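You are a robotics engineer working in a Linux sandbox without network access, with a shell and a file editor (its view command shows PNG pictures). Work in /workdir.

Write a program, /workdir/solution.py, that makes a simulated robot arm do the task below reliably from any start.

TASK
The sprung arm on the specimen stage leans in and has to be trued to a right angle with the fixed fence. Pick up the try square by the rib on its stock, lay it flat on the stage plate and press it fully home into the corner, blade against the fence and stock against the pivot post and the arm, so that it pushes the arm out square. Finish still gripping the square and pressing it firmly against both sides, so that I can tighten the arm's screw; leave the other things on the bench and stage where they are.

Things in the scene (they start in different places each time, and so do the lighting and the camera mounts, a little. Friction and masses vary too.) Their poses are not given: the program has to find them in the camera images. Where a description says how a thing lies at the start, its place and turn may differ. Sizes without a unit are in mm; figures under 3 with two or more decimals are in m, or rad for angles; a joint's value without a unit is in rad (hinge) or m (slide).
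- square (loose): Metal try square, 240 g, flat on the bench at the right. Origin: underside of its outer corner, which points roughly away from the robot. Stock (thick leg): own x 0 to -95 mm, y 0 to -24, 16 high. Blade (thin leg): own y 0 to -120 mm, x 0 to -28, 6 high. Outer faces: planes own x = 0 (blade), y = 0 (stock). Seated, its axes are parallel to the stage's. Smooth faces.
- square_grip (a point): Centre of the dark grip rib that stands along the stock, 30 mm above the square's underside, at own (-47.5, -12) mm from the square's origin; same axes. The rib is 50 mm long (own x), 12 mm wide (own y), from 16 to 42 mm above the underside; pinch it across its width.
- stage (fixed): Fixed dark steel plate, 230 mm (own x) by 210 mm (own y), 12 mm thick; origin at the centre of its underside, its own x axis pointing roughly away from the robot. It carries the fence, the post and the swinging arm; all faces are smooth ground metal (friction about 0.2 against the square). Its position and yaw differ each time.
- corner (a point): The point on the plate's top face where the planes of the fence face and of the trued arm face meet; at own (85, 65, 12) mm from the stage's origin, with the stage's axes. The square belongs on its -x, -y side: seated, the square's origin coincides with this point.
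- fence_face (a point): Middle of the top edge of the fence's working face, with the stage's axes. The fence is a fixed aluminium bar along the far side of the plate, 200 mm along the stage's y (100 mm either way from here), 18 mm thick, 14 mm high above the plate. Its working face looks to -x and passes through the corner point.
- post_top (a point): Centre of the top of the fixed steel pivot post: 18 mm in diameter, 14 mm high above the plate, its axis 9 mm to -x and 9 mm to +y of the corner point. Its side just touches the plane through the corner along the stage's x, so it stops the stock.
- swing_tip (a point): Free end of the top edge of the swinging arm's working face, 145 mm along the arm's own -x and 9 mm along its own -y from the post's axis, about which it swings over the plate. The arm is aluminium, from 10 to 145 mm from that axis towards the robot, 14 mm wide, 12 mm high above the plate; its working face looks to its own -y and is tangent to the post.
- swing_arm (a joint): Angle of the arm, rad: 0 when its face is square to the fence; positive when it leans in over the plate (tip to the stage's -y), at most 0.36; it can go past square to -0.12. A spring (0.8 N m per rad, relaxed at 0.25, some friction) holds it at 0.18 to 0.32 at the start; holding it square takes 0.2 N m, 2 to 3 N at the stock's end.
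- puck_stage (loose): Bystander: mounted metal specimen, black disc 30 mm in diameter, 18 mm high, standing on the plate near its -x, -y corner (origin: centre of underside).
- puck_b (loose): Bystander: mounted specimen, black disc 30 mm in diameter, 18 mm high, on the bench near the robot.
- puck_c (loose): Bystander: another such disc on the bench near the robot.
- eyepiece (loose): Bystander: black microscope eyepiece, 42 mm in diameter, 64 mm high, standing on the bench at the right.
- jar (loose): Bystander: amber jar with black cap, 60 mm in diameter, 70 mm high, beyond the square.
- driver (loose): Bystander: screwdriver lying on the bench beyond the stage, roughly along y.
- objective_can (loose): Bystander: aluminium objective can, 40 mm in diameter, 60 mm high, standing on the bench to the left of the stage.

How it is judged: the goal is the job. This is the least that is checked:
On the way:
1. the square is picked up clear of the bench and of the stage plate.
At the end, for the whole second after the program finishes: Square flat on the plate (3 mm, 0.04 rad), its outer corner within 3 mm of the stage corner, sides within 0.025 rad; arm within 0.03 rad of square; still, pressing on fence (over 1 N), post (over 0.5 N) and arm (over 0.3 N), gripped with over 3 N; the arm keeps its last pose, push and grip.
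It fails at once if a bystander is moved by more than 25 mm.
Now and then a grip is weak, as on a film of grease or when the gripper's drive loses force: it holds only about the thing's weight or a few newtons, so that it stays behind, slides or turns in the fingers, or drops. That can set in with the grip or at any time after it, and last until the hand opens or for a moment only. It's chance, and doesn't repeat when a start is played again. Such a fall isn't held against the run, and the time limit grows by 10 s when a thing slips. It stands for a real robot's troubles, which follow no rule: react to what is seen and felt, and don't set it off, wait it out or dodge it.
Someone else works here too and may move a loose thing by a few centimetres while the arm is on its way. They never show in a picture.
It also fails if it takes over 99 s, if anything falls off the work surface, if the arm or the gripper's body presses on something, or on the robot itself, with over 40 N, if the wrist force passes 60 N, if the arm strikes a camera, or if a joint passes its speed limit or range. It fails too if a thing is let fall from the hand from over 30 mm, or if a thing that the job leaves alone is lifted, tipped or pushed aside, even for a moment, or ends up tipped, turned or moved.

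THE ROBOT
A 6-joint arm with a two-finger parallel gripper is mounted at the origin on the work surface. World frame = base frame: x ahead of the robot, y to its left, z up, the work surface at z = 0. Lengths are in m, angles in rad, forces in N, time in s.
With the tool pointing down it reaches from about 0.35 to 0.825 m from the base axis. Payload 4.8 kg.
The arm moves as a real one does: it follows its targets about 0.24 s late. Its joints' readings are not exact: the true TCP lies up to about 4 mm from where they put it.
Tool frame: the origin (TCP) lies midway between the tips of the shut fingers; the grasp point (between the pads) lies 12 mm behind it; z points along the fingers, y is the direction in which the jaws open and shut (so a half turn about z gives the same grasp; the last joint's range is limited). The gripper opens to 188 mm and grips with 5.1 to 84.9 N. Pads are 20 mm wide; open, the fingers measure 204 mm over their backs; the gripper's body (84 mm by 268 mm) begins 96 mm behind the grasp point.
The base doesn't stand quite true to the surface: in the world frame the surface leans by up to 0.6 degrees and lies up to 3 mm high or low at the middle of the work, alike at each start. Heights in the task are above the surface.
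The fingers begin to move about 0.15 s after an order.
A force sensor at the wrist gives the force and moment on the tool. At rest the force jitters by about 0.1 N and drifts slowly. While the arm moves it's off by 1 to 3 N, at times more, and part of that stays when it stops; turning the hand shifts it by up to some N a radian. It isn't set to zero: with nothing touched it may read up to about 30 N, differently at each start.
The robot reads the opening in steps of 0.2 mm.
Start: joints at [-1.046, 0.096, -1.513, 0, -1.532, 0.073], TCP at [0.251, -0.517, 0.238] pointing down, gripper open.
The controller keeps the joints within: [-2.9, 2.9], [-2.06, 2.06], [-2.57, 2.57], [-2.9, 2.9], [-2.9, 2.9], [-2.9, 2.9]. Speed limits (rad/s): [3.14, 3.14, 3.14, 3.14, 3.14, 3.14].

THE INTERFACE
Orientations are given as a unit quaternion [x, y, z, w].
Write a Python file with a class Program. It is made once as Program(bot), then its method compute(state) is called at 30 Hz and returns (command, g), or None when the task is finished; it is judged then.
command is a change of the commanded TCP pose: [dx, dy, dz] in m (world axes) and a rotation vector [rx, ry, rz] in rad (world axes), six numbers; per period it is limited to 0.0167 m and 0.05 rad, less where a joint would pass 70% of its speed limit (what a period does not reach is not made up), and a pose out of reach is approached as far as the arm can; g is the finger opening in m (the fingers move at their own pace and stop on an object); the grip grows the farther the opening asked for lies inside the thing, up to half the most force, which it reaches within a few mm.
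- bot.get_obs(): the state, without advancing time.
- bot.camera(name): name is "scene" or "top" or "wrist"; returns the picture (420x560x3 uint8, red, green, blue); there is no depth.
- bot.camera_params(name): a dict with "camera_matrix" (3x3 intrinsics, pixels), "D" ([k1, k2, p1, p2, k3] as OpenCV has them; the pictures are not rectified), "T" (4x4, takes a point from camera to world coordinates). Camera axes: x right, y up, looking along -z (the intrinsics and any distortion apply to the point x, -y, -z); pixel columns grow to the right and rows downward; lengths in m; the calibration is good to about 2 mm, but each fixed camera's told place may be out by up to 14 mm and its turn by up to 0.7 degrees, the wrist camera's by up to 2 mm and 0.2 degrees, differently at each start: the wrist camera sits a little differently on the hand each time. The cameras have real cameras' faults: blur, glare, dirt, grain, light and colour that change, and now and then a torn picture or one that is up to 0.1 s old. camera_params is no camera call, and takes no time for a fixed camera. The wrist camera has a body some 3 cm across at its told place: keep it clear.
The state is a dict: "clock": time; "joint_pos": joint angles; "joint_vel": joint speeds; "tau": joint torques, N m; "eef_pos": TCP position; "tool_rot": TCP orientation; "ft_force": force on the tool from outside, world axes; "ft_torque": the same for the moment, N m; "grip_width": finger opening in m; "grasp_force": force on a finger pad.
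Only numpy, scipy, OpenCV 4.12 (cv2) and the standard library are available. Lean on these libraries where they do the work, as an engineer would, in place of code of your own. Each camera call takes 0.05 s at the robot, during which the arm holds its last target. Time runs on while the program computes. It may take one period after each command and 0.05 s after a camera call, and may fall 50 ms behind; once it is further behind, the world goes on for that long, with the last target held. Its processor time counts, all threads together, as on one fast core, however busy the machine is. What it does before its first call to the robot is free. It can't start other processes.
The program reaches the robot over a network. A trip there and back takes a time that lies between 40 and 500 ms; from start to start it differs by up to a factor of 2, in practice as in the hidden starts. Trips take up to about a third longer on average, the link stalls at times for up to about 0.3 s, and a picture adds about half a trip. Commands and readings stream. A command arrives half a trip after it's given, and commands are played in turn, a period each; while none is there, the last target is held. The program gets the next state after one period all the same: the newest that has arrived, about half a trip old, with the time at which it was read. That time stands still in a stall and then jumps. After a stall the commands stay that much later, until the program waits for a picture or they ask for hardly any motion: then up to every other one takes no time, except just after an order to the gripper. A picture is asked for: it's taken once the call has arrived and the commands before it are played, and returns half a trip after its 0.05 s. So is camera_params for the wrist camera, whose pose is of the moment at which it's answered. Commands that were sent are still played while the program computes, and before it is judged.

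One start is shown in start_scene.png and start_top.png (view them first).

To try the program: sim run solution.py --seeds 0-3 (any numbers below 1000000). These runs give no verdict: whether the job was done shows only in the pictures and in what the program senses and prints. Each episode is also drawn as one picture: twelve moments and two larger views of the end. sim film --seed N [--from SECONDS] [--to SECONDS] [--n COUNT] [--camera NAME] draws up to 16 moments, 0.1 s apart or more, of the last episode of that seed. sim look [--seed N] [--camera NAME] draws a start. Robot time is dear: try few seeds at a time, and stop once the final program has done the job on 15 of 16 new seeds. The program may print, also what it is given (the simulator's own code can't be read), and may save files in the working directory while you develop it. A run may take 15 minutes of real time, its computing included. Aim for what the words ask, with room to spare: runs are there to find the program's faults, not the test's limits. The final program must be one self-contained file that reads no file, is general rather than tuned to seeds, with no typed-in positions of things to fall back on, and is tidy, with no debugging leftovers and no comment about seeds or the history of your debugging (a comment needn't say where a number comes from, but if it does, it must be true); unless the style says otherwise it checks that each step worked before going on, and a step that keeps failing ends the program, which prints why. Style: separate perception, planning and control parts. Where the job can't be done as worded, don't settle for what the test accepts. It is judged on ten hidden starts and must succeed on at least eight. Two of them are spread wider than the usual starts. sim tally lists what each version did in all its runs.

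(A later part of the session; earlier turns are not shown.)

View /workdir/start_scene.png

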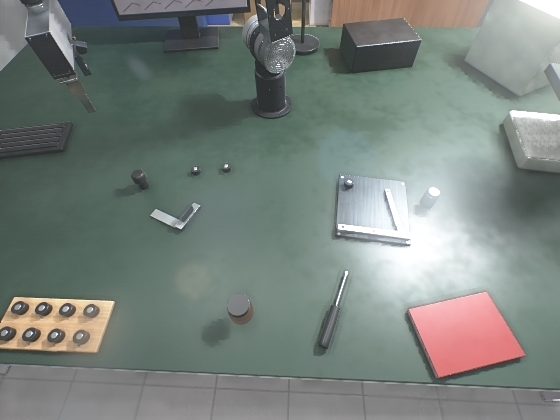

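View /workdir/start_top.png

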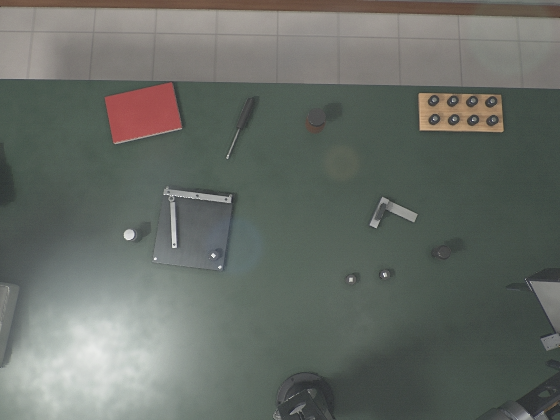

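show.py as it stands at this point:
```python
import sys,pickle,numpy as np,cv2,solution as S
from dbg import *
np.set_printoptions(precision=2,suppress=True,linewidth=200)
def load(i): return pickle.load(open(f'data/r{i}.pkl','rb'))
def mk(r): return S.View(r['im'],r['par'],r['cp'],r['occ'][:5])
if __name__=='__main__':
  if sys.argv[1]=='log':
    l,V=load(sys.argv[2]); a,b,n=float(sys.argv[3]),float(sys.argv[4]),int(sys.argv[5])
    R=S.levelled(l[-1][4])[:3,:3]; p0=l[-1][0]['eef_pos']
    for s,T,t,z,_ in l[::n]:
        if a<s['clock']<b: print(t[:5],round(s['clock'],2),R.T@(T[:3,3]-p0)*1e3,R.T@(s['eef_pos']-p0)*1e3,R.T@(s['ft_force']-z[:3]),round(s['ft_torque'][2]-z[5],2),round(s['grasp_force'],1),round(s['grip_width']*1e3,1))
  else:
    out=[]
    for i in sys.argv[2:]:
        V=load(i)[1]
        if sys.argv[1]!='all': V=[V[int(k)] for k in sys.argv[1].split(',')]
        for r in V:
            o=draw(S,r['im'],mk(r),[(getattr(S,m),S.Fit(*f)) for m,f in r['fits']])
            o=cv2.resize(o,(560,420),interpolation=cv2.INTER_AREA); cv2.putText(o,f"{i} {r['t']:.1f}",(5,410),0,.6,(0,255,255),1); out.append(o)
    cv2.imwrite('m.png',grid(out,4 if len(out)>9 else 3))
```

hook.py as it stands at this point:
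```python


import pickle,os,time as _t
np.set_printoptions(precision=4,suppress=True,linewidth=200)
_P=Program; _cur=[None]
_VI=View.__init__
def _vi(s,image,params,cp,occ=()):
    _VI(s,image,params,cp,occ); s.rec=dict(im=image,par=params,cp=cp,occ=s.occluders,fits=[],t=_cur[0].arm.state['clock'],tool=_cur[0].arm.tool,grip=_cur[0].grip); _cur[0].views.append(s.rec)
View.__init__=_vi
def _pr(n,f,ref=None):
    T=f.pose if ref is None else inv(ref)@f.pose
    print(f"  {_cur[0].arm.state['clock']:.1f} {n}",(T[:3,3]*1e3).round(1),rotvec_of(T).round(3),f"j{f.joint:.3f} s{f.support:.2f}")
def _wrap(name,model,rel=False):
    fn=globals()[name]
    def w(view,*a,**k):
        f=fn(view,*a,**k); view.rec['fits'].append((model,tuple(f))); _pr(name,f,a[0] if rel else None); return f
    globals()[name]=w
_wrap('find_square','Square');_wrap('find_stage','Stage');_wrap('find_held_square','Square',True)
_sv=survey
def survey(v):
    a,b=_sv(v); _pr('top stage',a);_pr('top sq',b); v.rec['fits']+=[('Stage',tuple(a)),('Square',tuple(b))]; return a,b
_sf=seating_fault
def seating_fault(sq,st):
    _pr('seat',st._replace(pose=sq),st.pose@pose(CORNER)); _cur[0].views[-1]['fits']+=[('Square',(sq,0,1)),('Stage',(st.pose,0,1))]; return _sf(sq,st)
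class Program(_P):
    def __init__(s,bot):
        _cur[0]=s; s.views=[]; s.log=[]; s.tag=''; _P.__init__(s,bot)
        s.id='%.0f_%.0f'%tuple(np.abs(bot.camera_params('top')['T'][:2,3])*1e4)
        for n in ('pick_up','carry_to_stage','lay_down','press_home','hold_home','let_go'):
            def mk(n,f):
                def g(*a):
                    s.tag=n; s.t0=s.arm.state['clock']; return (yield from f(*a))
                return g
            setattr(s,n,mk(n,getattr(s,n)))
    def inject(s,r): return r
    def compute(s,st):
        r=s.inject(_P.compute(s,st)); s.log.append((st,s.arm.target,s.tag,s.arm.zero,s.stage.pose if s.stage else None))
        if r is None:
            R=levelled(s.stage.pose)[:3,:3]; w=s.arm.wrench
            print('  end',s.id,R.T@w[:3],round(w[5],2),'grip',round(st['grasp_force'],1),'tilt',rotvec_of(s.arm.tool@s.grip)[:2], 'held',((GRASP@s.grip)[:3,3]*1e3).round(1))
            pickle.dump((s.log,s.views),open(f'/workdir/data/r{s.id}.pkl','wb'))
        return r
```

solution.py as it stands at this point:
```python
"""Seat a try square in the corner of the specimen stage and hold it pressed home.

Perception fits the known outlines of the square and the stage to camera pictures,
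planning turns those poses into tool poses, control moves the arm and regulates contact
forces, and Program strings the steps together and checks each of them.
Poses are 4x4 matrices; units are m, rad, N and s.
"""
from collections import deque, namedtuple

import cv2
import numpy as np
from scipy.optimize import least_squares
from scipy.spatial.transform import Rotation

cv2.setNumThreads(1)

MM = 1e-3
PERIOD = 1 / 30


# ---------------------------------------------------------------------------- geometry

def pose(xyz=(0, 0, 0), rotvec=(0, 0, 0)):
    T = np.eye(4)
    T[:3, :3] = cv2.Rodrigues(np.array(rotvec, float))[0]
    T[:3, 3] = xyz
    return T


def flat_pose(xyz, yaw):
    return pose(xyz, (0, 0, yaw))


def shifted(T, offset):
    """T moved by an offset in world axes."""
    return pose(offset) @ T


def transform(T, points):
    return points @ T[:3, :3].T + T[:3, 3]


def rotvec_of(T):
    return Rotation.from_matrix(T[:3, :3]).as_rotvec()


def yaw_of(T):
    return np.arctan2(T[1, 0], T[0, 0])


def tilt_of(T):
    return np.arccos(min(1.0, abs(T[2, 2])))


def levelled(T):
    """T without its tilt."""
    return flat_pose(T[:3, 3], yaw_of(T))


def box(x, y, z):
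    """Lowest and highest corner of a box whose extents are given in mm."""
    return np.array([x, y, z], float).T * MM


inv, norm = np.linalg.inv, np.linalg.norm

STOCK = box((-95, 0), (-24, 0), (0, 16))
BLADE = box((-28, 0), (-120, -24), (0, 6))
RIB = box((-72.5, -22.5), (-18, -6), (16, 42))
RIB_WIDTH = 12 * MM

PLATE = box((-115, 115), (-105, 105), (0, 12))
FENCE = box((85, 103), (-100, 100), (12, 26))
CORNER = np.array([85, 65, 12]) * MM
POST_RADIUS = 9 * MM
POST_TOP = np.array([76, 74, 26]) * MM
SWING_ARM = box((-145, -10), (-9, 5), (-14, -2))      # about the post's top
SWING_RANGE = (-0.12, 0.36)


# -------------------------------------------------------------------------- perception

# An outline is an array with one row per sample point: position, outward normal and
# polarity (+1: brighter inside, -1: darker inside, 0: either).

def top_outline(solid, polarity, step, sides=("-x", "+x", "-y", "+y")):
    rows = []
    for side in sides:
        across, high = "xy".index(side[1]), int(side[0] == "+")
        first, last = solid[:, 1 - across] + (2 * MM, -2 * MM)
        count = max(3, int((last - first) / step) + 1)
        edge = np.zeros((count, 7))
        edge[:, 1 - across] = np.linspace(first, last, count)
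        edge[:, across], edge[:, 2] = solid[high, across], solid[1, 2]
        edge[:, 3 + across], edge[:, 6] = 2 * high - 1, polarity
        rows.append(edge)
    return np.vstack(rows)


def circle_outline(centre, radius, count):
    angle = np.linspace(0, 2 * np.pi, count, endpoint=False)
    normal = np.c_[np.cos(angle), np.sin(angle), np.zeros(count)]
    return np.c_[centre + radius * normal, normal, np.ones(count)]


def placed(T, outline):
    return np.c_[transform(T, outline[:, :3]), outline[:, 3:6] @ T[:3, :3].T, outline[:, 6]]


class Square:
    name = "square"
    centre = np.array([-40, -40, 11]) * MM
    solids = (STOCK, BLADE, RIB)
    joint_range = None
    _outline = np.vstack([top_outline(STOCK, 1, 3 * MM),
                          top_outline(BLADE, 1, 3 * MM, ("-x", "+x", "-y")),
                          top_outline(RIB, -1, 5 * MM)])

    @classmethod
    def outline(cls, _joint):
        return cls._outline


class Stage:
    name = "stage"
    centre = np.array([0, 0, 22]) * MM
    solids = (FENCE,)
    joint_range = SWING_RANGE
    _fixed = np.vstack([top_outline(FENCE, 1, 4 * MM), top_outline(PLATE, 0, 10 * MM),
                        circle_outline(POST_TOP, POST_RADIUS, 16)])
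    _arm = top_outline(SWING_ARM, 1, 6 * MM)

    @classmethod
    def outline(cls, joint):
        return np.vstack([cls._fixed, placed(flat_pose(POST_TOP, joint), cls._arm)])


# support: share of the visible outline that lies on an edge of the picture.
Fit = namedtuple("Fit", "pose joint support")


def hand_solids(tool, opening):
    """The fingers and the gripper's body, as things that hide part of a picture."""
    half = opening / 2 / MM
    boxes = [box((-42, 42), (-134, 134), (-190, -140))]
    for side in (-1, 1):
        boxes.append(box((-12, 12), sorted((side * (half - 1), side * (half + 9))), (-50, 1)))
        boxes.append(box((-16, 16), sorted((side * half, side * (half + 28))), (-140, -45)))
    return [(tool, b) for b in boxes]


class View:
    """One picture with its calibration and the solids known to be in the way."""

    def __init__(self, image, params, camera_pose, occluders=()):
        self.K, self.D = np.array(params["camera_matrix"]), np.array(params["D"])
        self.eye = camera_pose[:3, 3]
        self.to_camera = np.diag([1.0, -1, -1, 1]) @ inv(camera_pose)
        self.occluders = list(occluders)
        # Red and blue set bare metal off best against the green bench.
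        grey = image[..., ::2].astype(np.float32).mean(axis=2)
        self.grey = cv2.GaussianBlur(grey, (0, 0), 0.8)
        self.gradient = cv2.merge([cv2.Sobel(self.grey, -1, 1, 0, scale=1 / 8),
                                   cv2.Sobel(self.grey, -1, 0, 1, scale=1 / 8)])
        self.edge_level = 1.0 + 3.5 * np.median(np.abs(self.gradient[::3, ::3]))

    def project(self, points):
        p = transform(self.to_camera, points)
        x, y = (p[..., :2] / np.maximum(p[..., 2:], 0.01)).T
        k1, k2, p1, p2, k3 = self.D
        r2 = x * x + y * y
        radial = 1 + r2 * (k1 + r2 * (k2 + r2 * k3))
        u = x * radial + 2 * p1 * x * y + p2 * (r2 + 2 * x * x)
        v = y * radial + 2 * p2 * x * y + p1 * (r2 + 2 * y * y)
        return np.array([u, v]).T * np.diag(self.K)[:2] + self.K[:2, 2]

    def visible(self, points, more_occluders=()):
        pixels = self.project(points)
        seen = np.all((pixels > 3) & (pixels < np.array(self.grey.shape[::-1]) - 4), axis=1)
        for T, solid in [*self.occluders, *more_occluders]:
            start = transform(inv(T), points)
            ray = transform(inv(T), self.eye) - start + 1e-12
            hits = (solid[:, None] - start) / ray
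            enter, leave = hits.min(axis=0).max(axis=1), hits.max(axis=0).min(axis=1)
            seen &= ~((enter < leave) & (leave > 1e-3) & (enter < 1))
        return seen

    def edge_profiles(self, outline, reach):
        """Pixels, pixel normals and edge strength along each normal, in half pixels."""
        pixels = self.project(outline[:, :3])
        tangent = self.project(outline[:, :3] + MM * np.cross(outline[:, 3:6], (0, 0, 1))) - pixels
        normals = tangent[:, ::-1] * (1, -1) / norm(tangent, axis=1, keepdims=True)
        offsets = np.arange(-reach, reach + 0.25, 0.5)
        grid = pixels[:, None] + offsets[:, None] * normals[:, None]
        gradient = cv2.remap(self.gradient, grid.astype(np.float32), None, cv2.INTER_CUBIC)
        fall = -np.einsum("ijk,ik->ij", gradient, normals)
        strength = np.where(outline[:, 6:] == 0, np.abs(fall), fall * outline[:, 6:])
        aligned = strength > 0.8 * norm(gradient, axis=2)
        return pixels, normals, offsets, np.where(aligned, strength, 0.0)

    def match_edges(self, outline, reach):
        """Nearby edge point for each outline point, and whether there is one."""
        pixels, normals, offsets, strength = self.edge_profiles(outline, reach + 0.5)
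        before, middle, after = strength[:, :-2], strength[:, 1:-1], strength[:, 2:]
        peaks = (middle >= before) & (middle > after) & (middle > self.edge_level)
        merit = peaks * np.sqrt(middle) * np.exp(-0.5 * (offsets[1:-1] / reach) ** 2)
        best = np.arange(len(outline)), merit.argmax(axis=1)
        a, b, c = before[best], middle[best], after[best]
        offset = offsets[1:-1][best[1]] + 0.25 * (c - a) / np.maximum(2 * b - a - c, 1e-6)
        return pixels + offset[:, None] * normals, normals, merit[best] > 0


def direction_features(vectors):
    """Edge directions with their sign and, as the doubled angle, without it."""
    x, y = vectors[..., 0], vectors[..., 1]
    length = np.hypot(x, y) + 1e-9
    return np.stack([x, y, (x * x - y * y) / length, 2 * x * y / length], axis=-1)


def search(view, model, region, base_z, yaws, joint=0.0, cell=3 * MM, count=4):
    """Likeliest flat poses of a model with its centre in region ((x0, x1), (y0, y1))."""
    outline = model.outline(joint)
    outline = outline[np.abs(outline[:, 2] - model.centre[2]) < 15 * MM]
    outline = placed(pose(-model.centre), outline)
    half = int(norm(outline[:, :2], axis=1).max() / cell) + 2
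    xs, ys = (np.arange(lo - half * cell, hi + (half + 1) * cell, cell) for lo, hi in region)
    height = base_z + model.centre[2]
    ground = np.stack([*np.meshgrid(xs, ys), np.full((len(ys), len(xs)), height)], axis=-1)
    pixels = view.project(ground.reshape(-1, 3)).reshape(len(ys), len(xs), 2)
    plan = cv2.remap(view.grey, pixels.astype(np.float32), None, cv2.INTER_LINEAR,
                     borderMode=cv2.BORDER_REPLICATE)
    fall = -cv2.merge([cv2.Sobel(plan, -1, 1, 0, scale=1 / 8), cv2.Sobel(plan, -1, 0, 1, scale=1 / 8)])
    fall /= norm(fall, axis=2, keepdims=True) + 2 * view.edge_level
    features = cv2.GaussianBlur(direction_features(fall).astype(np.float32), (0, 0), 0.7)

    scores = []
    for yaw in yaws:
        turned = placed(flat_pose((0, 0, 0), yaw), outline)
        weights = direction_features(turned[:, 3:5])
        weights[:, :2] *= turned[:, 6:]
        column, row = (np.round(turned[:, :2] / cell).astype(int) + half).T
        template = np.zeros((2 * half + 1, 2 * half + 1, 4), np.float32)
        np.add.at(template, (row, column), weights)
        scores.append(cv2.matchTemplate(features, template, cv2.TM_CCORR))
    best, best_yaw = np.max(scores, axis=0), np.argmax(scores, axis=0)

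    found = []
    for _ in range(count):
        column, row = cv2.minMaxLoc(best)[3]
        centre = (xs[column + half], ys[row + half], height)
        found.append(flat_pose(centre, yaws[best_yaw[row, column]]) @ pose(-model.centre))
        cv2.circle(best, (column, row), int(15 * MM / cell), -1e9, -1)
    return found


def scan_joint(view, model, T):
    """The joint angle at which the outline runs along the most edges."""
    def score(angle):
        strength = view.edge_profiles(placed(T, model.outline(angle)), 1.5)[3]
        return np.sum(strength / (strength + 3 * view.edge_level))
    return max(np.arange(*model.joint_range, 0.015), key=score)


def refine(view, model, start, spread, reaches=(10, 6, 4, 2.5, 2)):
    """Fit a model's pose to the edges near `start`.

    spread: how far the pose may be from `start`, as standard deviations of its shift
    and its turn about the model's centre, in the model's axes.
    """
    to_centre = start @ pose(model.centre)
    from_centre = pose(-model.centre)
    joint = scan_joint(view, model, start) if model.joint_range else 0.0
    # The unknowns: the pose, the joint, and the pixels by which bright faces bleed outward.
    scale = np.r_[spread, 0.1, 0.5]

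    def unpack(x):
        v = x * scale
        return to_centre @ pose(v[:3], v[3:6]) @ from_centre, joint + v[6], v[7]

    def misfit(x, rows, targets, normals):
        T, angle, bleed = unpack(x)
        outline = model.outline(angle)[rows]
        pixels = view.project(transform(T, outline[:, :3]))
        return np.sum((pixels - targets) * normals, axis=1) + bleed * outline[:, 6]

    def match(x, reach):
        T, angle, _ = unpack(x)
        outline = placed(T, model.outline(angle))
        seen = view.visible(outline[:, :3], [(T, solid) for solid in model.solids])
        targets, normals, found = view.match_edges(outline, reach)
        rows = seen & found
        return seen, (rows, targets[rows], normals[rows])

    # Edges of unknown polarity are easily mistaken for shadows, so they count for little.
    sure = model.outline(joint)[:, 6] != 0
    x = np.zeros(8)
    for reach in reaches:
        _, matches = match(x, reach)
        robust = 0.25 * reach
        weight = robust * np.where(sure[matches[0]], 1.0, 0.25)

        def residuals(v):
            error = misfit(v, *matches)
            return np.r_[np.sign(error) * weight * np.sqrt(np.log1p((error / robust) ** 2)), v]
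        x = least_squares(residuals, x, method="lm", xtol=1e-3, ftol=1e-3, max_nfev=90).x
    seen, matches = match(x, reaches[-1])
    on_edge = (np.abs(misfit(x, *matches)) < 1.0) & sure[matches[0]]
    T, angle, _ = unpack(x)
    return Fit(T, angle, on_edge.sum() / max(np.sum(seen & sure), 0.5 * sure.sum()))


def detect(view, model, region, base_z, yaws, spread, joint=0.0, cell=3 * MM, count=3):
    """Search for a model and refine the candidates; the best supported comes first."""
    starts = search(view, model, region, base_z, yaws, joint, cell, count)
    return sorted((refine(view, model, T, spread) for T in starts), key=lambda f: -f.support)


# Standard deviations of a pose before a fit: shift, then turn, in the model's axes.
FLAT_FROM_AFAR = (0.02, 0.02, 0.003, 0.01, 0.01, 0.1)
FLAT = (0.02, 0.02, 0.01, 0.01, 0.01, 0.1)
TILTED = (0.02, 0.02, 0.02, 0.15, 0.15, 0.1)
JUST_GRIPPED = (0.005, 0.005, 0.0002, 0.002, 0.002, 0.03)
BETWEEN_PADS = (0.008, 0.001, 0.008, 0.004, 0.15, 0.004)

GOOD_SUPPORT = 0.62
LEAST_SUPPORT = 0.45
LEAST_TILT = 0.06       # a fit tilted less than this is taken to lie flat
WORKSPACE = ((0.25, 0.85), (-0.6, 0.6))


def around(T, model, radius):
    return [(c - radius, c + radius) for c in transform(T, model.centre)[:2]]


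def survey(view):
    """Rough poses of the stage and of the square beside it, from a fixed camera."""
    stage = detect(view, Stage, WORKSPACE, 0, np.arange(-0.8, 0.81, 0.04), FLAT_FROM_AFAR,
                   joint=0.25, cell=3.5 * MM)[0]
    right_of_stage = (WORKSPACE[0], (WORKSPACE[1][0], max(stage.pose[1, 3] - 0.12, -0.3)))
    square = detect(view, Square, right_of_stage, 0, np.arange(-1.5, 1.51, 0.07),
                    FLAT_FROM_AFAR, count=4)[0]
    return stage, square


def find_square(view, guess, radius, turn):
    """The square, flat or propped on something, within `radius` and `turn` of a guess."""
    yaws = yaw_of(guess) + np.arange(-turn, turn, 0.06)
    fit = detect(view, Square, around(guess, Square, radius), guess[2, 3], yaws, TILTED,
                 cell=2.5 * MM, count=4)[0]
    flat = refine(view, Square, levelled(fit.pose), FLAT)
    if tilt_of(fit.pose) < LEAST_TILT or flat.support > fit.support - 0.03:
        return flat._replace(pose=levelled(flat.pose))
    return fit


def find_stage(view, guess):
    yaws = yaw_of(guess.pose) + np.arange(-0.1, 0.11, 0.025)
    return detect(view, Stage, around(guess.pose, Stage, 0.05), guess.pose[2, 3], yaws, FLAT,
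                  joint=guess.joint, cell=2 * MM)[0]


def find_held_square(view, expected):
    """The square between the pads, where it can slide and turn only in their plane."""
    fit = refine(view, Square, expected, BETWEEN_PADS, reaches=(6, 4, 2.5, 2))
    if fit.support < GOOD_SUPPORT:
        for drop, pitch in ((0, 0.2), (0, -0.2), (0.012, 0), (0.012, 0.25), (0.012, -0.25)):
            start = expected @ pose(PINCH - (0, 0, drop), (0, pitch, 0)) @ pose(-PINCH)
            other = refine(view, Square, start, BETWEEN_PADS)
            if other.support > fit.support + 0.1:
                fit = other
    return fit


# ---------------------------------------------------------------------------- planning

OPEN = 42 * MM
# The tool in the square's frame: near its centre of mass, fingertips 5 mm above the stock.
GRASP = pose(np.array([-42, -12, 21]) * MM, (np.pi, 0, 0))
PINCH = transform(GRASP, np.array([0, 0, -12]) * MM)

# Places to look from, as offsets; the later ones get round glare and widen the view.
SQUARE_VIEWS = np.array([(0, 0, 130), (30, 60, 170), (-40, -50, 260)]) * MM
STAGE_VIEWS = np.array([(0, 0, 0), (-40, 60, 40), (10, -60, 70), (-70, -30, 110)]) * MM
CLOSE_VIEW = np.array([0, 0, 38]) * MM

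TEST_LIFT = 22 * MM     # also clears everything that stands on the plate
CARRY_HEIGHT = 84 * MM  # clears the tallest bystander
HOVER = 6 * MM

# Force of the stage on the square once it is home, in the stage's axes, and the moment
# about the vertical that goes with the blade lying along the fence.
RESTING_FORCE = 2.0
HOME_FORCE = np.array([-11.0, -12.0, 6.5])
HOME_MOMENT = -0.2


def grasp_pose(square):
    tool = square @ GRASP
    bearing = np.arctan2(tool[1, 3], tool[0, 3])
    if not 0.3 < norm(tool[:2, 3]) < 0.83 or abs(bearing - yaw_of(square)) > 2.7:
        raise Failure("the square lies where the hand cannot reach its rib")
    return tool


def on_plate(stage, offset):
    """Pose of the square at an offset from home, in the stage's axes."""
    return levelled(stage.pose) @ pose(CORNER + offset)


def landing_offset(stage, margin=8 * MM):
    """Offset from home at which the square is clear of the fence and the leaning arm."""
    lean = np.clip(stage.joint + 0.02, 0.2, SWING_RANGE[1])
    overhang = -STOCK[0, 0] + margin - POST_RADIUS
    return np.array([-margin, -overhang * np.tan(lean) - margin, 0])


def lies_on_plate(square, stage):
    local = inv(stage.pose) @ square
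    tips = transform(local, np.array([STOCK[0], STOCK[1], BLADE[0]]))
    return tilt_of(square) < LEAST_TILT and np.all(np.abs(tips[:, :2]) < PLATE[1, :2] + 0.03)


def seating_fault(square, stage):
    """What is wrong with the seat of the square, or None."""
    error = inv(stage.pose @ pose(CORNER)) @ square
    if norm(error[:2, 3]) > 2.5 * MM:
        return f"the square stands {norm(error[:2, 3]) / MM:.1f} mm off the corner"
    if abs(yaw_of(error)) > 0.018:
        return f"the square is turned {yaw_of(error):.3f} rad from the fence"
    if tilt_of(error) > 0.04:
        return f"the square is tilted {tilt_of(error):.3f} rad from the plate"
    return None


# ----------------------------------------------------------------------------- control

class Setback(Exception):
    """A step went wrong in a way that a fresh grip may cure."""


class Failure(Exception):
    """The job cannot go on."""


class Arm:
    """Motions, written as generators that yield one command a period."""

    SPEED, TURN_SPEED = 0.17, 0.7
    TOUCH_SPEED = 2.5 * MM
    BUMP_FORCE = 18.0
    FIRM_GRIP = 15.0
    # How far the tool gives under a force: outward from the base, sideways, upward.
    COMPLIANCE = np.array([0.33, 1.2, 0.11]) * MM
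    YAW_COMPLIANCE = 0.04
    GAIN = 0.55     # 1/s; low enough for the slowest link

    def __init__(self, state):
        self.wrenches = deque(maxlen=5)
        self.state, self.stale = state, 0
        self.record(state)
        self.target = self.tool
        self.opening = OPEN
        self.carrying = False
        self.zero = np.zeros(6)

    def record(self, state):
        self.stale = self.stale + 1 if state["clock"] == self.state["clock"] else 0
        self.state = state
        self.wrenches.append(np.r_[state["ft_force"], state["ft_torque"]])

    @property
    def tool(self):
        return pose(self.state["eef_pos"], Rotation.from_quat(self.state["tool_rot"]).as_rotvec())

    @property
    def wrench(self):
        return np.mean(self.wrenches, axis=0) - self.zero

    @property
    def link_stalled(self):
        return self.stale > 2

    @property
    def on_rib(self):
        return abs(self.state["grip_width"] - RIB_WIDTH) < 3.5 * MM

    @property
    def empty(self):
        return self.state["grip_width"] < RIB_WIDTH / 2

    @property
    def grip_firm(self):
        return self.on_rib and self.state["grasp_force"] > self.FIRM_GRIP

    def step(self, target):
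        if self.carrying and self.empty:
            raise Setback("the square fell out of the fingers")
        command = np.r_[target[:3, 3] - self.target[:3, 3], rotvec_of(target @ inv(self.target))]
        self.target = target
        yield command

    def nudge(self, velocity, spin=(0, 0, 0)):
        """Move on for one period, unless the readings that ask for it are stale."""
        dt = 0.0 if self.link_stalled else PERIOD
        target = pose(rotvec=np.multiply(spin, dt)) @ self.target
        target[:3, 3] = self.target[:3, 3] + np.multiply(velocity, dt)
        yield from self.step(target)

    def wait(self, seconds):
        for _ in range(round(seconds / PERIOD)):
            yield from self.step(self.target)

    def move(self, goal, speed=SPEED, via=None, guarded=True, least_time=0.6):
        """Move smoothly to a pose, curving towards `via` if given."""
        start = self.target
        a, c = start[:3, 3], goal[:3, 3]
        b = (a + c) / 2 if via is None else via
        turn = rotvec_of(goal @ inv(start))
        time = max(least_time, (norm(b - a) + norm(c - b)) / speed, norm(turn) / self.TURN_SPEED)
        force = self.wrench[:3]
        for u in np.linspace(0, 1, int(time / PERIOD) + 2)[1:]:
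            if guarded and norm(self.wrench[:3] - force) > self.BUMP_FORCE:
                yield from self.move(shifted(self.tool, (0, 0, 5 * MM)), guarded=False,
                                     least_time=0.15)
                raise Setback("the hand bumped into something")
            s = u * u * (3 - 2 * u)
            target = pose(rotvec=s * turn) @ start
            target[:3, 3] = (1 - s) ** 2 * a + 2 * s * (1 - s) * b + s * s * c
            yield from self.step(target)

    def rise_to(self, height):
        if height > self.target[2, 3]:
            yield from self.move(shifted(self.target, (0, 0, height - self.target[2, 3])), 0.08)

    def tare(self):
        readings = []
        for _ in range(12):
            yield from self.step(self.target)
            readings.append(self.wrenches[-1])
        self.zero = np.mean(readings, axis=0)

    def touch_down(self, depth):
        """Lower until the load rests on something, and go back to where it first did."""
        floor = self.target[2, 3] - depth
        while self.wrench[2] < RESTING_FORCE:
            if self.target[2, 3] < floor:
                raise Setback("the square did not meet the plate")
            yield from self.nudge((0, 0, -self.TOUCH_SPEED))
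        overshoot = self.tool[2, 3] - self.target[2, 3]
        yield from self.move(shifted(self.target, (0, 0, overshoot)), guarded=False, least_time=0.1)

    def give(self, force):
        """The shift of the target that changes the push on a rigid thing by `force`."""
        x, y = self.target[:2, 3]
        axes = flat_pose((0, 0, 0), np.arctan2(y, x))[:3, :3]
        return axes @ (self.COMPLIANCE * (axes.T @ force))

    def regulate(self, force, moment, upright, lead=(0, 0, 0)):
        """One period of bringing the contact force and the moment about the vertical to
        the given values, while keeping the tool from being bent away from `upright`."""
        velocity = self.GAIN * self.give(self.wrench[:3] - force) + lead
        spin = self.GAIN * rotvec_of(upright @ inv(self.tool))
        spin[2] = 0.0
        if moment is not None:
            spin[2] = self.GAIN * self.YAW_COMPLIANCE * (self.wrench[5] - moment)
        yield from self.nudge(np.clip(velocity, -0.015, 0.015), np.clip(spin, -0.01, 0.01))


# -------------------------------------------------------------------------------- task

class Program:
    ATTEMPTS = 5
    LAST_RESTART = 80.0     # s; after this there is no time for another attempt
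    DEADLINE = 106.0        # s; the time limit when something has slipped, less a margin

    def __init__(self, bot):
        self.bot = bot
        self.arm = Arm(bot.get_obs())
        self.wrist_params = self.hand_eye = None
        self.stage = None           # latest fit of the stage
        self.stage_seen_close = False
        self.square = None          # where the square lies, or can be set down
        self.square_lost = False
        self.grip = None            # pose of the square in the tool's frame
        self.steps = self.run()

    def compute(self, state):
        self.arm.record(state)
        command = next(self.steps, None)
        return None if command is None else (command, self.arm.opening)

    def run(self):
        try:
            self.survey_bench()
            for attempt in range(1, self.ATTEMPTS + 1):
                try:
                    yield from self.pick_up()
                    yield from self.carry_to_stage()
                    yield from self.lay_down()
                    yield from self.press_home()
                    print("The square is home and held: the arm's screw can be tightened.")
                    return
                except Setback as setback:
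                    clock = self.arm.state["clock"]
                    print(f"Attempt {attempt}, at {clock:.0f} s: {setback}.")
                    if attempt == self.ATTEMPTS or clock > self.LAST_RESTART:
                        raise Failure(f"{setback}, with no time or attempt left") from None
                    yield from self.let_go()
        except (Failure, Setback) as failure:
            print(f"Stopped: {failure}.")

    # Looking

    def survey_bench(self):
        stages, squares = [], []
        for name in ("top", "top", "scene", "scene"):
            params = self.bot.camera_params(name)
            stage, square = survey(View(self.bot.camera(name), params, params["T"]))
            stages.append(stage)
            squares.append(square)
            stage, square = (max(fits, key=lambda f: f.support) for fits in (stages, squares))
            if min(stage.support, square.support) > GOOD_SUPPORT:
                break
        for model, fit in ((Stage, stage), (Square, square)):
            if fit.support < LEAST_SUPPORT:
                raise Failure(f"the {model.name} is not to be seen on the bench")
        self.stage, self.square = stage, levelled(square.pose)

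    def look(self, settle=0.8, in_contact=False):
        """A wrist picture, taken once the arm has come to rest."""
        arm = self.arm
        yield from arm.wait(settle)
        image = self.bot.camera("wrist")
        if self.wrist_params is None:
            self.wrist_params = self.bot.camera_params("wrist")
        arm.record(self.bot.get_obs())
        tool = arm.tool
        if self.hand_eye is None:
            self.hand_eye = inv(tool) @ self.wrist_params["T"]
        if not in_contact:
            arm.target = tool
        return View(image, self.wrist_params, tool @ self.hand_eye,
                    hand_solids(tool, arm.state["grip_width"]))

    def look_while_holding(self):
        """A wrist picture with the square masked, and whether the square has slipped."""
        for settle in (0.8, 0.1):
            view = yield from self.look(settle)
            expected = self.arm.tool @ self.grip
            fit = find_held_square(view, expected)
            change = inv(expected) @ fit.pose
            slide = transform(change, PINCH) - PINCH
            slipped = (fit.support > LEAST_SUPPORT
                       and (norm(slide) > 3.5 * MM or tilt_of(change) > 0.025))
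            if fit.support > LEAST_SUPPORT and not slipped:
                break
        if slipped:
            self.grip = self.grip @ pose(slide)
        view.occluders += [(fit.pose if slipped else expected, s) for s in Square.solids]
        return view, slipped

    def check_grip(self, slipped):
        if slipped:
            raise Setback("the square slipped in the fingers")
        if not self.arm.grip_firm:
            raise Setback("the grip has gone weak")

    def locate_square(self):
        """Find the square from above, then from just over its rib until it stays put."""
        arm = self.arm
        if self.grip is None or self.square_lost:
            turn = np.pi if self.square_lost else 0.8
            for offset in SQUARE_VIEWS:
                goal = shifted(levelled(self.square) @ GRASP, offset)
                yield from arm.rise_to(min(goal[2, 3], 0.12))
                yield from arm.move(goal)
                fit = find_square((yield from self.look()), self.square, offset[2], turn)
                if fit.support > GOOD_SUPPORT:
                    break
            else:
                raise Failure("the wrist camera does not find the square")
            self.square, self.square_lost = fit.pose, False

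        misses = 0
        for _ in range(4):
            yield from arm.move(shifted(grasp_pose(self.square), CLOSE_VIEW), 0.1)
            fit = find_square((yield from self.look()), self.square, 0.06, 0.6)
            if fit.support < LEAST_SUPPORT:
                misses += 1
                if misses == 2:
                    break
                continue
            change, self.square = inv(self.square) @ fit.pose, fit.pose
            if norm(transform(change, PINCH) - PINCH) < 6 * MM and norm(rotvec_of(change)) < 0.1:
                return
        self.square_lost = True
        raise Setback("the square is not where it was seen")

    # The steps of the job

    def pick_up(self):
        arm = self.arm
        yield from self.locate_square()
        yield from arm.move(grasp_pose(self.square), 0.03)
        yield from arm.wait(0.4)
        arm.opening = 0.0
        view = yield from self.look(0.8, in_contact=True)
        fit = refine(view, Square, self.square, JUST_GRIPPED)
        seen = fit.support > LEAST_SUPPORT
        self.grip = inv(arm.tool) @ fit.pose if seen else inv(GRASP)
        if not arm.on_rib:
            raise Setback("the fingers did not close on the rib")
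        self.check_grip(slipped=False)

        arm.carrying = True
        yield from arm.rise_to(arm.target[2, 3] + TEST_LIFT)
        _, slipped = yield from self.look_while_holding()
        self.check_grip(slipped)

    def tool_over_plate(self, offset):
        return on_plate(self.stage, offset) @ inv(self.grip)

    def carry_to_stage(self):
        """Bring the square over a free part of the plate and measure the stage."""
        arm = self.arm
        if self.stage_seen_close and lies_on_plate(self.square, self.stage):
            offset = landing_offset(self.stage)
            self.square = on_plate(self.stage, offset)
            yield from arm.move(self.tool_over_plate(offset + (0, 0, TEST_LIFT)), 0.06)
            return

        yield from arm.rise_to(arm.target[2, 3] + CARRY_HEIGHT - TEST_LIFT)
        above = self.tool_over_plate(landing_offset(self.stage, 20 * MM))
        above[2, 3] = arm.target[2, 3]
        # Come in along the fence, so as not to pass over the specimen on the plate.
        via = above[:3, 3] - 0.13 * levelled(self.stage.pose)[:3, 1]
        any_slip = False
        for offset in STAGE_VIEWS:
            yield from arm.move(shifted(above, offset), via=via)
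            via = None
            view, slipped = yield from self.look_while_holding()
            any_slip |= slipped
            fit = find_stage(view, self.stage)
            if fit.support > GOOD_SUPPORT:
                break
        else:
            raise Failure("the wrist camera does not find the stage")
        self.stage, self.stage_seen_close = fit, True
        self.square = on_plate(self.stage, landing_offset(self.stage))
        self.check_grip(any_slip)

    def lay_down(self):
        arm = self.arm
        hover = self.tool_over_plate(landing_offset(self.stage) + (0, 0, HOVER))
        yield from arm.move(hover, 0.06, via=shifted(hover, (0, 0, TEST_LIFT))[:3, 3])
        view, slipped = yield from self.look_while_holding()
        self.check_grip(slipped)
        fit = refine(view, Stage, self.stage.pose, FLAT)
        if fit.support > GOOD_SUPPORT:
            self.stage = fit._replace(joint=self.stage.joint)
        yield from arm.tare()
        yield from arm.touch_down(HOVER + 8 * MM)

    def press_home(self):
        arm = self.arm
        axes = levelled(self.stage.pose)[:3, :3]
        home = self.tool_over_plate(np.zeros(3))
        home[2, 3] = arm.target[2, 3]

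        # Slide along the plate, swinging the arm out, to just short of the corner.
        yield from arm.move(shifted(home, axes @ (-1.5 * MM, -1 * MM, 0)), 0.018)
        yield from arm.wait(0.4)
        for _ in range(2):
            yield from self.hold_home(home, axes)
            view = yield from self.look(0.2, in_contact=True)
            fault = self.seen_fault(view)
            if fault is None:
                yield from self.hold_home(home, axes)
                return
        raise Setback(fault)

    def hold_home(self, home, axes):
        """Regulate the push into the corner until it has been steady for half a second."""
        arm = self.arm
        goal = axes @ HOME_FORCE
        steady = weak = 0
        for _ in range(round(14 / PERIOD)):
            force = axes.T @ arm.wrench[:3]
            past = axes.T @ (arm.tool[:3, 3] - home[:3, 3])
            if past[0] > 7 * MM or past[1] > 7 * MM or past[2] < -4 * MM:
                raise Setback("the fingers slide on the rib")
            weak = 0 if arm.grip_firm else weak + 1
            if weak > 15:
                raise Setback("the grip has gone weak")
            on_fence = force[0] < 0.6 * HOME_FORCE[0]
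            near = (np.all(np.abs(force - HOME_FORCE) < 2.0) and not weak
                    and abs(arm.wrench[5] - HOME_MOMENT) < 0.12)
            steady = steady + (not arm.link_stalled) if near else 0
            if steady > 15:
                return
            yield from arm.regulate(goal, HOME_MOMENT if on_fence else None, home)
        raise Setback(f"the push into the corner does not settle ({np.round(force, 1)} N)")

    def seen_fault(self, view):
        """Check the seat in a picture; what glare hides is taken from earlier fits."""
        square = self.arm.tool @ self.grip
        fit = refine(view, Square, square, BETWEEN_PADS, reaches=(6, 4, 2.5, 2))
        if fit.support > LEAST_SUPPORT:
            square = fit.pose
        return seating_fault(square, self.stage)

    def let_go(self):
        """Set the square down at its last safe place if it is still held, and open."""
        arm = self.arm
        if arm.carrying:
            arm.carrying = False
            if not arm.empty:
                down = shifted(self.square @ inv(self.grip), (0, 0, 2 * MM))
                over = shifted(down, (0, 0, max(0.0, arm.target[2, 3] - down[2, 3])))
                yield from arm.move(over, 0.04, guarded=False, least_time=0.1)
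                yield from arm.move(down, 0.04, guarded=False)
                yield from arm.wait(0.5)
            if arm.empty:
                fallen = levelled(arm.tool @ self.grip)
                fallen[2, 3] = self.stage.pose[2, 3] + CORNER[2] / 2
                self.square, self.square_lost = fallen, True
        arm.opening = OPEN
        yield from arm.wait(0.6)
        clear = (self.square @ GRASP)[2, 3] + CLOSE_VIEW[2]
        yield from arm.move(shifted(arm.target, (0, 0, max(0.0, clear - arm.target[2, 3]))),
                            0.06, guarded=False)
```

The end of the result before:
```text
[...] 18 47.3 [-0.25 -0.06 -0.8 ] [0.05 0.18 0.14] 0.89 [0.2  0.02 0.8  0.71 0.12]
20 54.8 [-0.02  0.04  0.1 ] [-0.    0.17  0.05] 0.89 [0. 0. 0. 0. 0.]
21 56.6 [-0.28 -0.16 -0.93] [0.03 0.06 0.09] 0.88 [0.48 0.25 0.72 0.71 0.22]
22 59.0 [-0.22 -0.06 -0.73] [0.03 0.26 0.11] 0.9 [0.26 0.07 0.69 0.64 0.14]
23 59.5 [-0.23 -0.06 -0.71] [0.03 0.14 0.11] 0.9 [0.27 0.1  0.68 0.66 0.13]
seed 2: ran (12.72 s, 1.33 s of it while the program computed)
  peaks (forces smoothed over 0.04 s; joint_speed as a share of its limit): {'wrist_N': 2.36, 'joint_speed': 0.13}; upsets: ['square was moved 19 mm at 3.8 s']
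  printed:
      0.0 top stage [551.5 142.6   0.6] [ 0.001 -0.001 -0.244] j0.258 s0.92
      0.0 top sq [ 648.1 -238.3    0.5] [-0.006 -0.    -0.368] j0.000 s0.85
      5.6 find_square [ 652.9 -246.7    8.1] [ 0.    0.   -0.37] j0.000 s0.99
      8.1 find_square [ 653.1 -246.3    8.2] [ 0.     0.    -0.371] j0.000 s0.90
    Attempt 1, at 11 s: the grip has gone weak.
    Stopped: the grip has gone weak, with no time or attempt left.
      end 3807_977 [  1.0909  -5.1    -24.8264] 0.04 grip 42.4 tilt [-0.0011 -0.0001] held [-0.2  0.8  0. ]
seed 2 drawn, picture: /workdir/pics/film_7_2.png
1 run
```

```bash
cd /workdir; python3 show.py log 3807_977 9.9 13 1 | awk '{print $1,$2,$(NF-1),$NF}' | tr '\n' ';'
```

```text
pick_ 9.93 0.0 42.0;pick_ 9.97 0.0 42.0;pick_ 10.01 0.0 42.0;pick_ 10.04 0.0 42.0;pick_ 10.07 0.0 42.0;pick_ 10.11 0.0 42.0;pick_ 10.13 0.0 42.0;pick_ 10.17 0.0 42.0;pick_ 10.2 0.0 42.0;pick_ 10.22 0.0 42.0;pick_ 10.26 0.0 42.0;pick_ 10.3 0.0 42.0;pick_ 10.33 0.0 42.0;pick_ 10.37 0.0 42.0;pick_ 10.4 0.0 42.0;pick_ 10.43 0.0 41.8;pick_ 10.47 0.0 38.0;pick_ 10.49 0.0 33.8;pick_ 10.53 0.0 27.0;pick_ 10.56 0.0 19.6;pick_ 10.6 42.6 11.8;pick_ 10.63 42.4 11.8;pick_ 10.67 42.4 11.8;pick_ 10.7 42.4 11.8;pick_ 10.72 42.4 11.8;pick_ 10.76 42.4 11.8;
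```

```bash
cd /workdir; python3 - <<'E'
s=open('solution.py').read()
s=s.replace('''class Stage:
''','''class HeldSquare(Square):
    """The square without the edges of its rib, which are lost against the fingers."""
    _outline = Square._outline[Square._outline[:, 6] > 0]
    landmarks = np.array([(0, 0, 16), (0, -24, 16), (0, -120, 6), (-28, -120, 6)]) * MM


class Stage:
''')
s=s.replace("BETWEEN_PADS = (0.008, 0.001, 0.008, 0.004, 0.15, 0.004)","BETWEEN_PADS = (0.008, 0.001, 0.008, 0.004, 0.02, 0.004)")
a=s.index("def find_held_square"); b=s.index("# ---------------------------------------------------------------------------- planning")
s=s[:a]+'''def find_held_square(view, expected):
    """The square between the pads, where it can slide and turn only in their plane."""
    fit = refine(view, HeldSquare, expected, BETWEEN_PADS, reaches=(6, 4, 2.5, 2))
    if fit.support < GOOD_SUPPORT:
        for drop, pitch in ((0, 0.2), (0, -0.2), (0.012, 0), (0.012, 0.25), (0.012, -0.25)):
            start = expected @ pose(PINCH - (0, 0, drop), (0, pitch, 0)) @ pose(-PINCH)
            other = refine(view, HeldSquare, start, BETWEEN_PADS)
            if other.support > fit.support + 0.15:
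                fit = other
    return fit


def landmark_shift(view, before, after):
    """Pixels by which the square's corners lie apart in the picture between two poses."""
    a, b = (view.project(transform(T, HeldSquare.landmarks)) for T in (before, after))
    return norm(a - b, axis=1).max()


'''+s[b:]
s=s.replace('''            change = inv(expected) @ fit.pose
            slide = transform(change, PINCH) - PINCH
            slipped = (fit.support > LEAST_SUPPORT
                       and (norm(slide) > 3.5 * MM or tilt_of(change) > 0.025))
''','''            slipped = (fit.support > LEAST_SUPPORT
                       and landmark_shift(view, expected, fit.pose) > SLIP_PIXELS)
''')
s=s.replace("self.grip = self.grip @ pose(slide)","self.grip = self.grip @ pose(transform(inv(expected) @ fit.pose, PINCH) - PINCH)")
s=s.replace("WORKSPACE = (","SLIP_PIXELS = 3.2\nWORKSPACE = (")
s=s.replace("refine(view, Square, self.square, JUST_GRIPPED)","refine(view, HeldSquare, self.square, JUST_GRIPPED)")
s=s.replace("JUST_GRIPPED = (0.005, 0.005, 0.0002, 0.002, 0.002, 0.03)","JUST_GRIPPED = (0.005, 0.005, 0.0005, 0.001, 0.001, 0.03)")
s=s.replace("fit = refine(view, Square, square, BETWEEN_PADS","fit = refine(view, HeldSquare, square, BETWEEN_PADS")
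open('solution.py','w').write(s)
h=open('hook.py').read()
h=h.replace("round(st['grasp_force'],1)","round(s.arm.state['grasp_force'],1)")
h=h.replace("        if r is None:","        if r is not None and s.arm.state['clock']>STOP: r=None; print('dev stop')\n        if r is None:").replace("_P=Program;","STOP=97\n_P=Program;")
h+='''_ls=landmark_shift
def landmark_shift(*a):
    r=_ls(*a); print(f'       shift {r:.1f}px grip',round(_cur[0].arm.state['grasp_force'],1)); return r
_cg=_P.check_grip
def _cg2(s,slipped):
    if not s.arm.grip_firm: print('     weak',s.arm.state['grasp_force'],s.arm.state['grip_width'])
    _cg(s,slipped)
_P.check_grip=_cg2
'''
open('hook.py','w').write(h)
E
cat solution.py hook.py | sed 's/STOP=97/STOP=42/' > dev.py; sim run dev.py --seeds 2; python3 show.py log 3807_977 20 50 8
```

```text
seed 2: ran (43.65 s, 1.83 s of it while the program computed)
  peaks (forces smoothed over 0.04 s; joint_speed as a share of its limit): {'wrist_N': 18.04, 'joint_speed': 0.14}; upsets: ['square was moved 19 mm at 4.1 s']
  printed:
      0.0 top stage [551.5 142.6   0.6] [ 0.001 -0.001 -0.244] j0.258 s0.92
      0.0 top sq [ 648.1 -238.3    0.5] [-0.006 -0.    -0.368] j0.000 s0.85
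      5.9 find_square [ 652.9 -246.7    8.1] [ 0.    0.   -0.37] j0.000 s0.99
      8.4 find_square [ 652.9 -246.6    7.3] [ 0.     0.    -0.371] j0.000 s0.94
      13.5 find_held_square [0.3 0.1 0.9] [-0.    -0.005  0.   ] j0.000 s1.00
           shift 0.9px grip 42.4
      17.9 find_held_square [ 0.2 -0.2  0.9] [ 0.    -0.015  0.002] j0.000 s0.81
           shift 1.4px grip 42.4
      17.9 find_stage [538.7 141.2   4.2] [ 0.001 -0.002 -0.245] j0.267 s0.96
      20.6 find_held_square [ 0.3 -0.1  0.7] [ 0.    -0.007  0.   ] j0.000 s0.99
           shift 1.0px grip 42.4
    Attempt 1, at 41 s: the push into the corner does not settle ([ -9.6 -11.3  13.8] N).
    dev stop
      end 3807_977 [-0.1192 -0.0724  0.3099] -0.0 grip 42.4 tilt [ 0.0069 -0.0079] held [-0.3  0.8  0.3]
seed 2 drawn, picture: /workdir/pics/film_8_2.png
1 run
lay_d 20.67 [ -5.34 -11.54   0.08] [ -5.33 -11.56   0.06] [  0.73  -5.66 -27.6 ] 0.02 42.4 11.8
lay_d 20.96 [ -5.34 -11.54   0.08] [ -5.34 -11.55   0.05] [  0.86  -5.65 -27.41] 0.02 42.4 11.8
lay_d 21.21 [ -5.34 -11.54  -0.51] [ -5.35 -11.55   0.06] [-0.05 -0.08  0.19] -0.0 42.4 11.8
lay_d 21.5 [ -5.34 -11.54  -1.17] [ -5.34 -11.56   0.05] [0.08 0.15 0.03] -0.01 42.4 11.8
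lay_d 21.76 [ -5.34 -11.54  -1.84] [ -5.01 -11.35  -0.06] [0.33 0.22 0.39] -0.0 42.4 11.8
lay_d 22.02 [ -5.34 -11.54  -2.51] [ -5.4  -11.61  -1.25] [ 0.19 -0.55  0.33] 0.01 42.4 11.8
lay_d 22.29 [ -5.34 -11.54  -3.17] [ -5.35 -11.56  -1.81] [0.2  0.15 0.3 ] 0.01 42.4 11.8
lay_d 22.56 [ -5.34 -11.54  -3.84] [ -5.34 -11.56  -2.45] [ 0.19 -0.29  0.17] 0.01 42.4 11.8
lay_d 22.82 [ -5.34 -11.54  -4.51] [ -5.36 -11.57  -3.11] [ 0.44 -0.11  0.15] 0.0 42.4 11.8
lay_d 23.08 [ -5.34 -11.54  -5.17] [ -5.35 -11.55  -3.78] [ 0.15 -0.02  0.12] -0.0 42.4 11.8
lay_d 23.36 [ -5.34 -11.54  -5.84] [ -5.35 -11.55  -4.45] [0.04 0.15 0.51] -0.0 42.4 11.8
lay_d 23.62 [ -5.34 -11.54  -6.51] [ -5.37 -11.52  -5.08] [ 0.25 -0.32  0.72] 0.01 42.4 11.8
lay_d 23.88 [ -5.34 -11.54  -7.17] [ -5.42 -11.39  -5.63] [-0.12 -0.36  1.29] -0.01 42.4 11.8
lay_d 24.16 [ -5.34 -11.54  -6.12] [ -5.24 -11.29  -5.85] [-0.16  0.49  4.03] -0.01 42.4 11.8
press 24.41 [ -5.09 -10.19  -5.85] [ -5.25 -11.29  -5.95] [-0.13  0.69  8.29] -0.01 42.4 11.8
press 24.7 [-4.29 -5.96 -5.85] [ -5.25 -11.3   -5.95] [ 0.12  1.   10.24] -0.01 42.4 11.8
press 24.97 [-3.14  0.16 -5.85] [ -5.27 -11.29  -5.98] [ 0.77 -0.8  14.14] -0.01 42.4 11.8
press 25.22 [-1.83  7.12 -5.85] [ -5.25 -11.07  -5.98] [-0.97 -3.34 16.03] 0.01 42.4 11.8
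press 25.48 [-0.55 13.89 -5.85] [-4.14 -7.07 -5.98] [-1.08 -3.82 15.78] -0.0 42.4 11.8
press 25.76 [ 0.49 19.42 -5.85] [-2.99 -1.2  -6.  ] [ 0.3  -3.58 15.46] 0.02 42.4 11.8
press 26.02 [ 1.1  22.68 -5.85] [-1.64  4.88 -6.01] [-0.38 -4.37 15.88] 0.06 42.4 11.8
press 26.3 [ 1.19 23.14 -5.85] [-0.41 10.78 -6.03] [-0.78 -5.25 15.73] 0.09 42.4 11.8
press 26.52 [ 1.19 23.14 -5.85] [ 0.34 14.36 -6.04] [-0.45 -5.59 15.98] 0.11 42.5 11.8
hold_ 26.81 [ 1.7  23.42 -5.7 ] [ 0.75 16.41 -6.05] [-1.04 -6.32 16.51] 0.12 42.5 11.8
hold_ 27.07 [ 2.21 23.68 -5.54] [ 0.82 16.71 -6.05] [-1.05 -6.17 16.25] 0.12 42.5 11.8
hold_ 27.35 [ 2.68 23.97 -5.38] [ 0.89 16.86 -6.06] [-1.56 -5.91 15.77] 0.12 42.5 11.8
hold_ 27.62 [ 3.1  24.32 -5.23] [ 1.02 17.07 -6.05] [-1.82 -5.68 15.46] 0.1 42.4 11.8
hold_ 27.88 [ 3.48 24.74 -5.09] [ 1.15 17.28 -6.04] [-1.47 -5.75 14.89] 0.11 42.5 11.8
hold_ 28.13 [ 3.92 25.11 -4.96] [ 1.27 17.64 -6.03] [-0.59 -5.55 13.69] 0.12 42.5 11.8
hold_ 28.36 [ 4.43 25.44 -4.85] [ 1.27 18.05 -6.06] [-0.18 -5.28 12.98] 0.13 42.5 11.8
hold_ 28.69 [ 4.95 25.77 -4.75] [ 1.21 18.69 -6.06] [ 0.24 -5.18 12.51] 0.13 42.4 11.8
hold_ 28.93 [ 5.49 26.1  -4.65] [ 1.18 19.16 -6.08] [-0.18 -5.14 12.34] 0.13 42.4 11.8
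hold_ 29.22 [ 5.99 26.45 -4.55] [ 1.21 19.8  -6.11] [-0.66 -5.62 12.84] 0.08 42.4 11.8
hold_ 29.49 [ 6.44 26.82 -4.45] [ 1.3  20.29 -6.1 ] [-1.22 -5.34 12.7 ] 0.05 42.4 11.8
hold_ 29.74 [ 6.86 27.21 -4.35] [ 1.37 20.68 -6.1 ] [-2.   -5.48 12.81] 0.01 42.4 11.8
hold_ 30.02 [ 7.22 27.61 -4.25] [ 1.52 21.19 -6.11] [-2.79 -5.92 12.82] -0.0 42.4 11.8
hold_ 30.28 [ 7.54 28.05 -4.14] [ 1.65 21.48 -6.12] [-2.93 -5.39 12.9 ] -0.0 42.4 11.8
hold_ 30.54 [ 7.83 28.53 -4.04] [ 1.87 21.83 -6.13] [-3.35 -5.39 12.55] -0.0 42.4 11.8
hold_ 30.63 [ 7.99 28.84 -3.98] [ 1.91 21.91 -6.13] [-3.79 -5.52 12.72] -0.01 42.4 11.8
hold_ 31.08 [ 8.2  29.29 -3.89] [ 2.25 22.34 -6.12] [-3.53 -5.36 12.63] 0.0 42.4 11.8
hold_ 31.36 [ 8.42 29.82 -3.79] [ 2.37 22.44 -6.13] [-3.96 -5.56 12.82] -0.02 42.4 11.8
hold_ 31.62 [ 8.61 30.37 -3.69] [ 2.47 22.56 -6.11] [-5.01 -5.7  13.35] -0.06 42.4 11.8
hold_ 31.89 [ 8.75 30.89 -3.57] [ 2.48 22.56 -6.12] [-6.35 -6.53 14.43] -0.04 42.4 11.8
hold_ 32.12 [ 8.8  31.4  -3.44] [ 2.49 22.58 -6.13] [-7.64 -7.45 15.31] -0.02 42.4 11.8
hold_ 32.42 [ 8.78 31.87 -3.29] [ 2.49 22.62 -6.12] [-8.63 -7.71 15.95] 0.01 42.4 11.8
hold_ 32.66 [ 8.71 32.36 -3.14] [ 2.5  22.62 -6.12] [-8.92 -7.79 16.07] 0.02 42.4 11.8
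hold_ 32.92 [ 8.64 32.82 -2.99] [ 2.49 22.63 -6.12] [-9.41 -8.01 15.96] 0.01 42.4 11.8
hold_ 33.23 [ 8.57 33.28 -2.84] [ 2.5  22.63 -6.11] [-9.29 -7.96 15.54] 0.01 42.4 11.8
hold_ 33.45 [ 8.51 33.74 -2.69] [ 2.5  22.94 -6.13] [-7.4  -7.37 14.46] -0.01 42.4 11.8
hold_ 33.76 [ 8.57 34.18 -2.57] [ 2.48 23.47 -6.13] [-6.62 -7.51 13.97] -0.03 42.4 11.8
hold_ 34.02 [ 8.67 34.6  -2.45] [ 2.48 23.96 -6.12] [-6.05 -7.28 13.74] -0.05 42.4 11.8
hold_ 34.26 [ 8.8  35.   -2.33] [ 2.47 24.33 -6.13] [-5.84 -7.   13.67] -0.08 42.4 11.8
hold_ 34.47 [ 8.96 35.39 -2.22] [ 2.48 24.6  -6.13] [-5.59 -7.01 13.43] -0.11 42.5 11.8
hold_ 34.83 [ 9.13 35.76 -2.12] [ 2.49 24.82 -6.1 ] [-5.43 -7.69 11.98] -0.13 42.5 11.8
hold_ 35.06 [ 9.34 36.02 -2.03] [ 2.5  24.83 -6.1 ] [-5.81 -8.62 11.09] -0.13 42.5 11.8
hold_ 35.35 [ 9.6  36.16 -1.96] [ 2.48 24.84 -6.12] [-5.7  -9.48  9.8 ] -0.14 42.5 11.8
hold_ 35.62 [ 9.88 36.21 -1.89] [ 2.49 24.88 -6.12] [ -7.57 -10.47  12.5 ] -0.13 42.5 11.8
hold_ 35.88 [10.07 36.19 -1.79] [ 2.49 24.87 -6.12] [ -8.5  -11.13  13.42] -0.12 42.5 11.8
hold_ 36.15 [10.22 36.16 -1.68] [ 2.49 24.89 -6.12] [ -9.04 -11.59  13.89] -0.12 42.5 11.8
hold_ 36.43 [10.35 36.11 -1.56] [ 2.5  24.89 -6.11] [ -9.04 -11.78  13.77] -0.12 42.5 11.8
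hold_ 36.68 [10.48 36.05 -1.44] [ 2.5  24.89 -6.12] [ -9.09 -11.72  13.44] -0.12 42.5 11.8
hold_ 36.95 [10.61 35.99 -1.33] [ 2.5  24.9  -6.11] [ -9.39 -11.73  13.83] -0.14 42.5 11.8
hold_ 37.22 [10.74 35.94 -1.21] [ 2.51 24.89 -6.12] [ -9.2  -11.42  13.67] -0.15 42.5 11.8
hold_ 37.46 [10.87 35.9  -1.1 ] [ 2.5  24.89 -6.12] [ -9.22 -11.79  13.78] -0.18 42.5 11.8
hold_ 37.59 [10.98 35.86 -0.99] [ 2.5  24.91 -6.11] [ -9.18 -11.69  13.72] -0.17 42.5 11.8
hold_ 38.02 [11.09 35.81 -0.89] [ 2.52 24.9  -6.11] [ -9.16 -11.54  13.88] -0.2 42.5 11.8
hold_ 38.29 [11.22 35.76 -0.77] [ 2.51 24.89 -6.1 ] [ -9.31 -11.52  13.66] -0.21 42.5 11.8
hold_ 38.55 [11.35 35.7  -0.65] [ 2.5  24.88 -6.12] [ -9.1  -11.68  13.87] -0.2 42.5 11.8
hold_ 38.78 [11.47 35.66 -0.53] [ 2.49 24.88 -6.13] [ -9.1  -11.61  13.97] -0.22 42.5 11.8
hold_ 39.08 [11.6  35.62 -0.41] [ 2.51 24.9  -6.1 ] [ -9.22 -11.49  13.78] -0.22 42.5 11.8
hold_ 39.36 [11.72 35.57 -0.3 ] [ 2.49 24.89 -6.12] [ -9.17 -11.76  13.75] -0.21 42.5 11.8
hold_ 39.62 [11.84 35.53 -0.18] [ 2.5  24.9  -6.13] [ -9.17 -11.71  13.75] -0.22 42.5 11.8
hold_ 39.89 [11.95 35.52 -0.06] [ 2.51 24.89 -6.11] [ -9.36 -11.17  13.61] -0.23 42.5 11.8
hold_ 40.16 [12.02 35.55  0.06] [ 2.51 24.89 -6.12] [ -9.43 -11.42  13.88] -0.22 42.5 11.8
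hold_ 40.38 [12.1  35.57  0.17] [ 2.51 24.88 -6.11] [ -9.57 -11.16  13.8 ] -0.23 42.5 11.8
let_g 40.69 [11.6  34.13  0.23] [ 2.51 24.89 -6.11] [ -9.82 -11.53  14.11] -0.23 42.5 11.8
let_g 40.95 [ 8.02 24.44  0.23] [ 2.51 24.89 -6.1 ] [ -9.97 -11.47  14.12] -0.23 42.5 11.8
let_g 41.23 [ 2.73 10.12  0.23] [ 2.52 24.88 -6.09] [ -9.11 -11.07  11.07] -0.23 42.5 11.8
let_g 41.49 [-2.32 -3.53  0.23] [ 2.31 24.72 -5.79] [-1.85 -1.04  3.74] -0.14 42.5 11.8
let_g 41.73 [ -5.17 -11.24   0.23] [ 1.61 16.28 -2.33] [-0.77  0.29  0.27] -0.02 42.4 11.8
let_g 42.01 [ -5.31 -11.62  -0.75] [0. 0. 0.] [-0.37  0.11  0.57] -0.0 42.4 11.8
```

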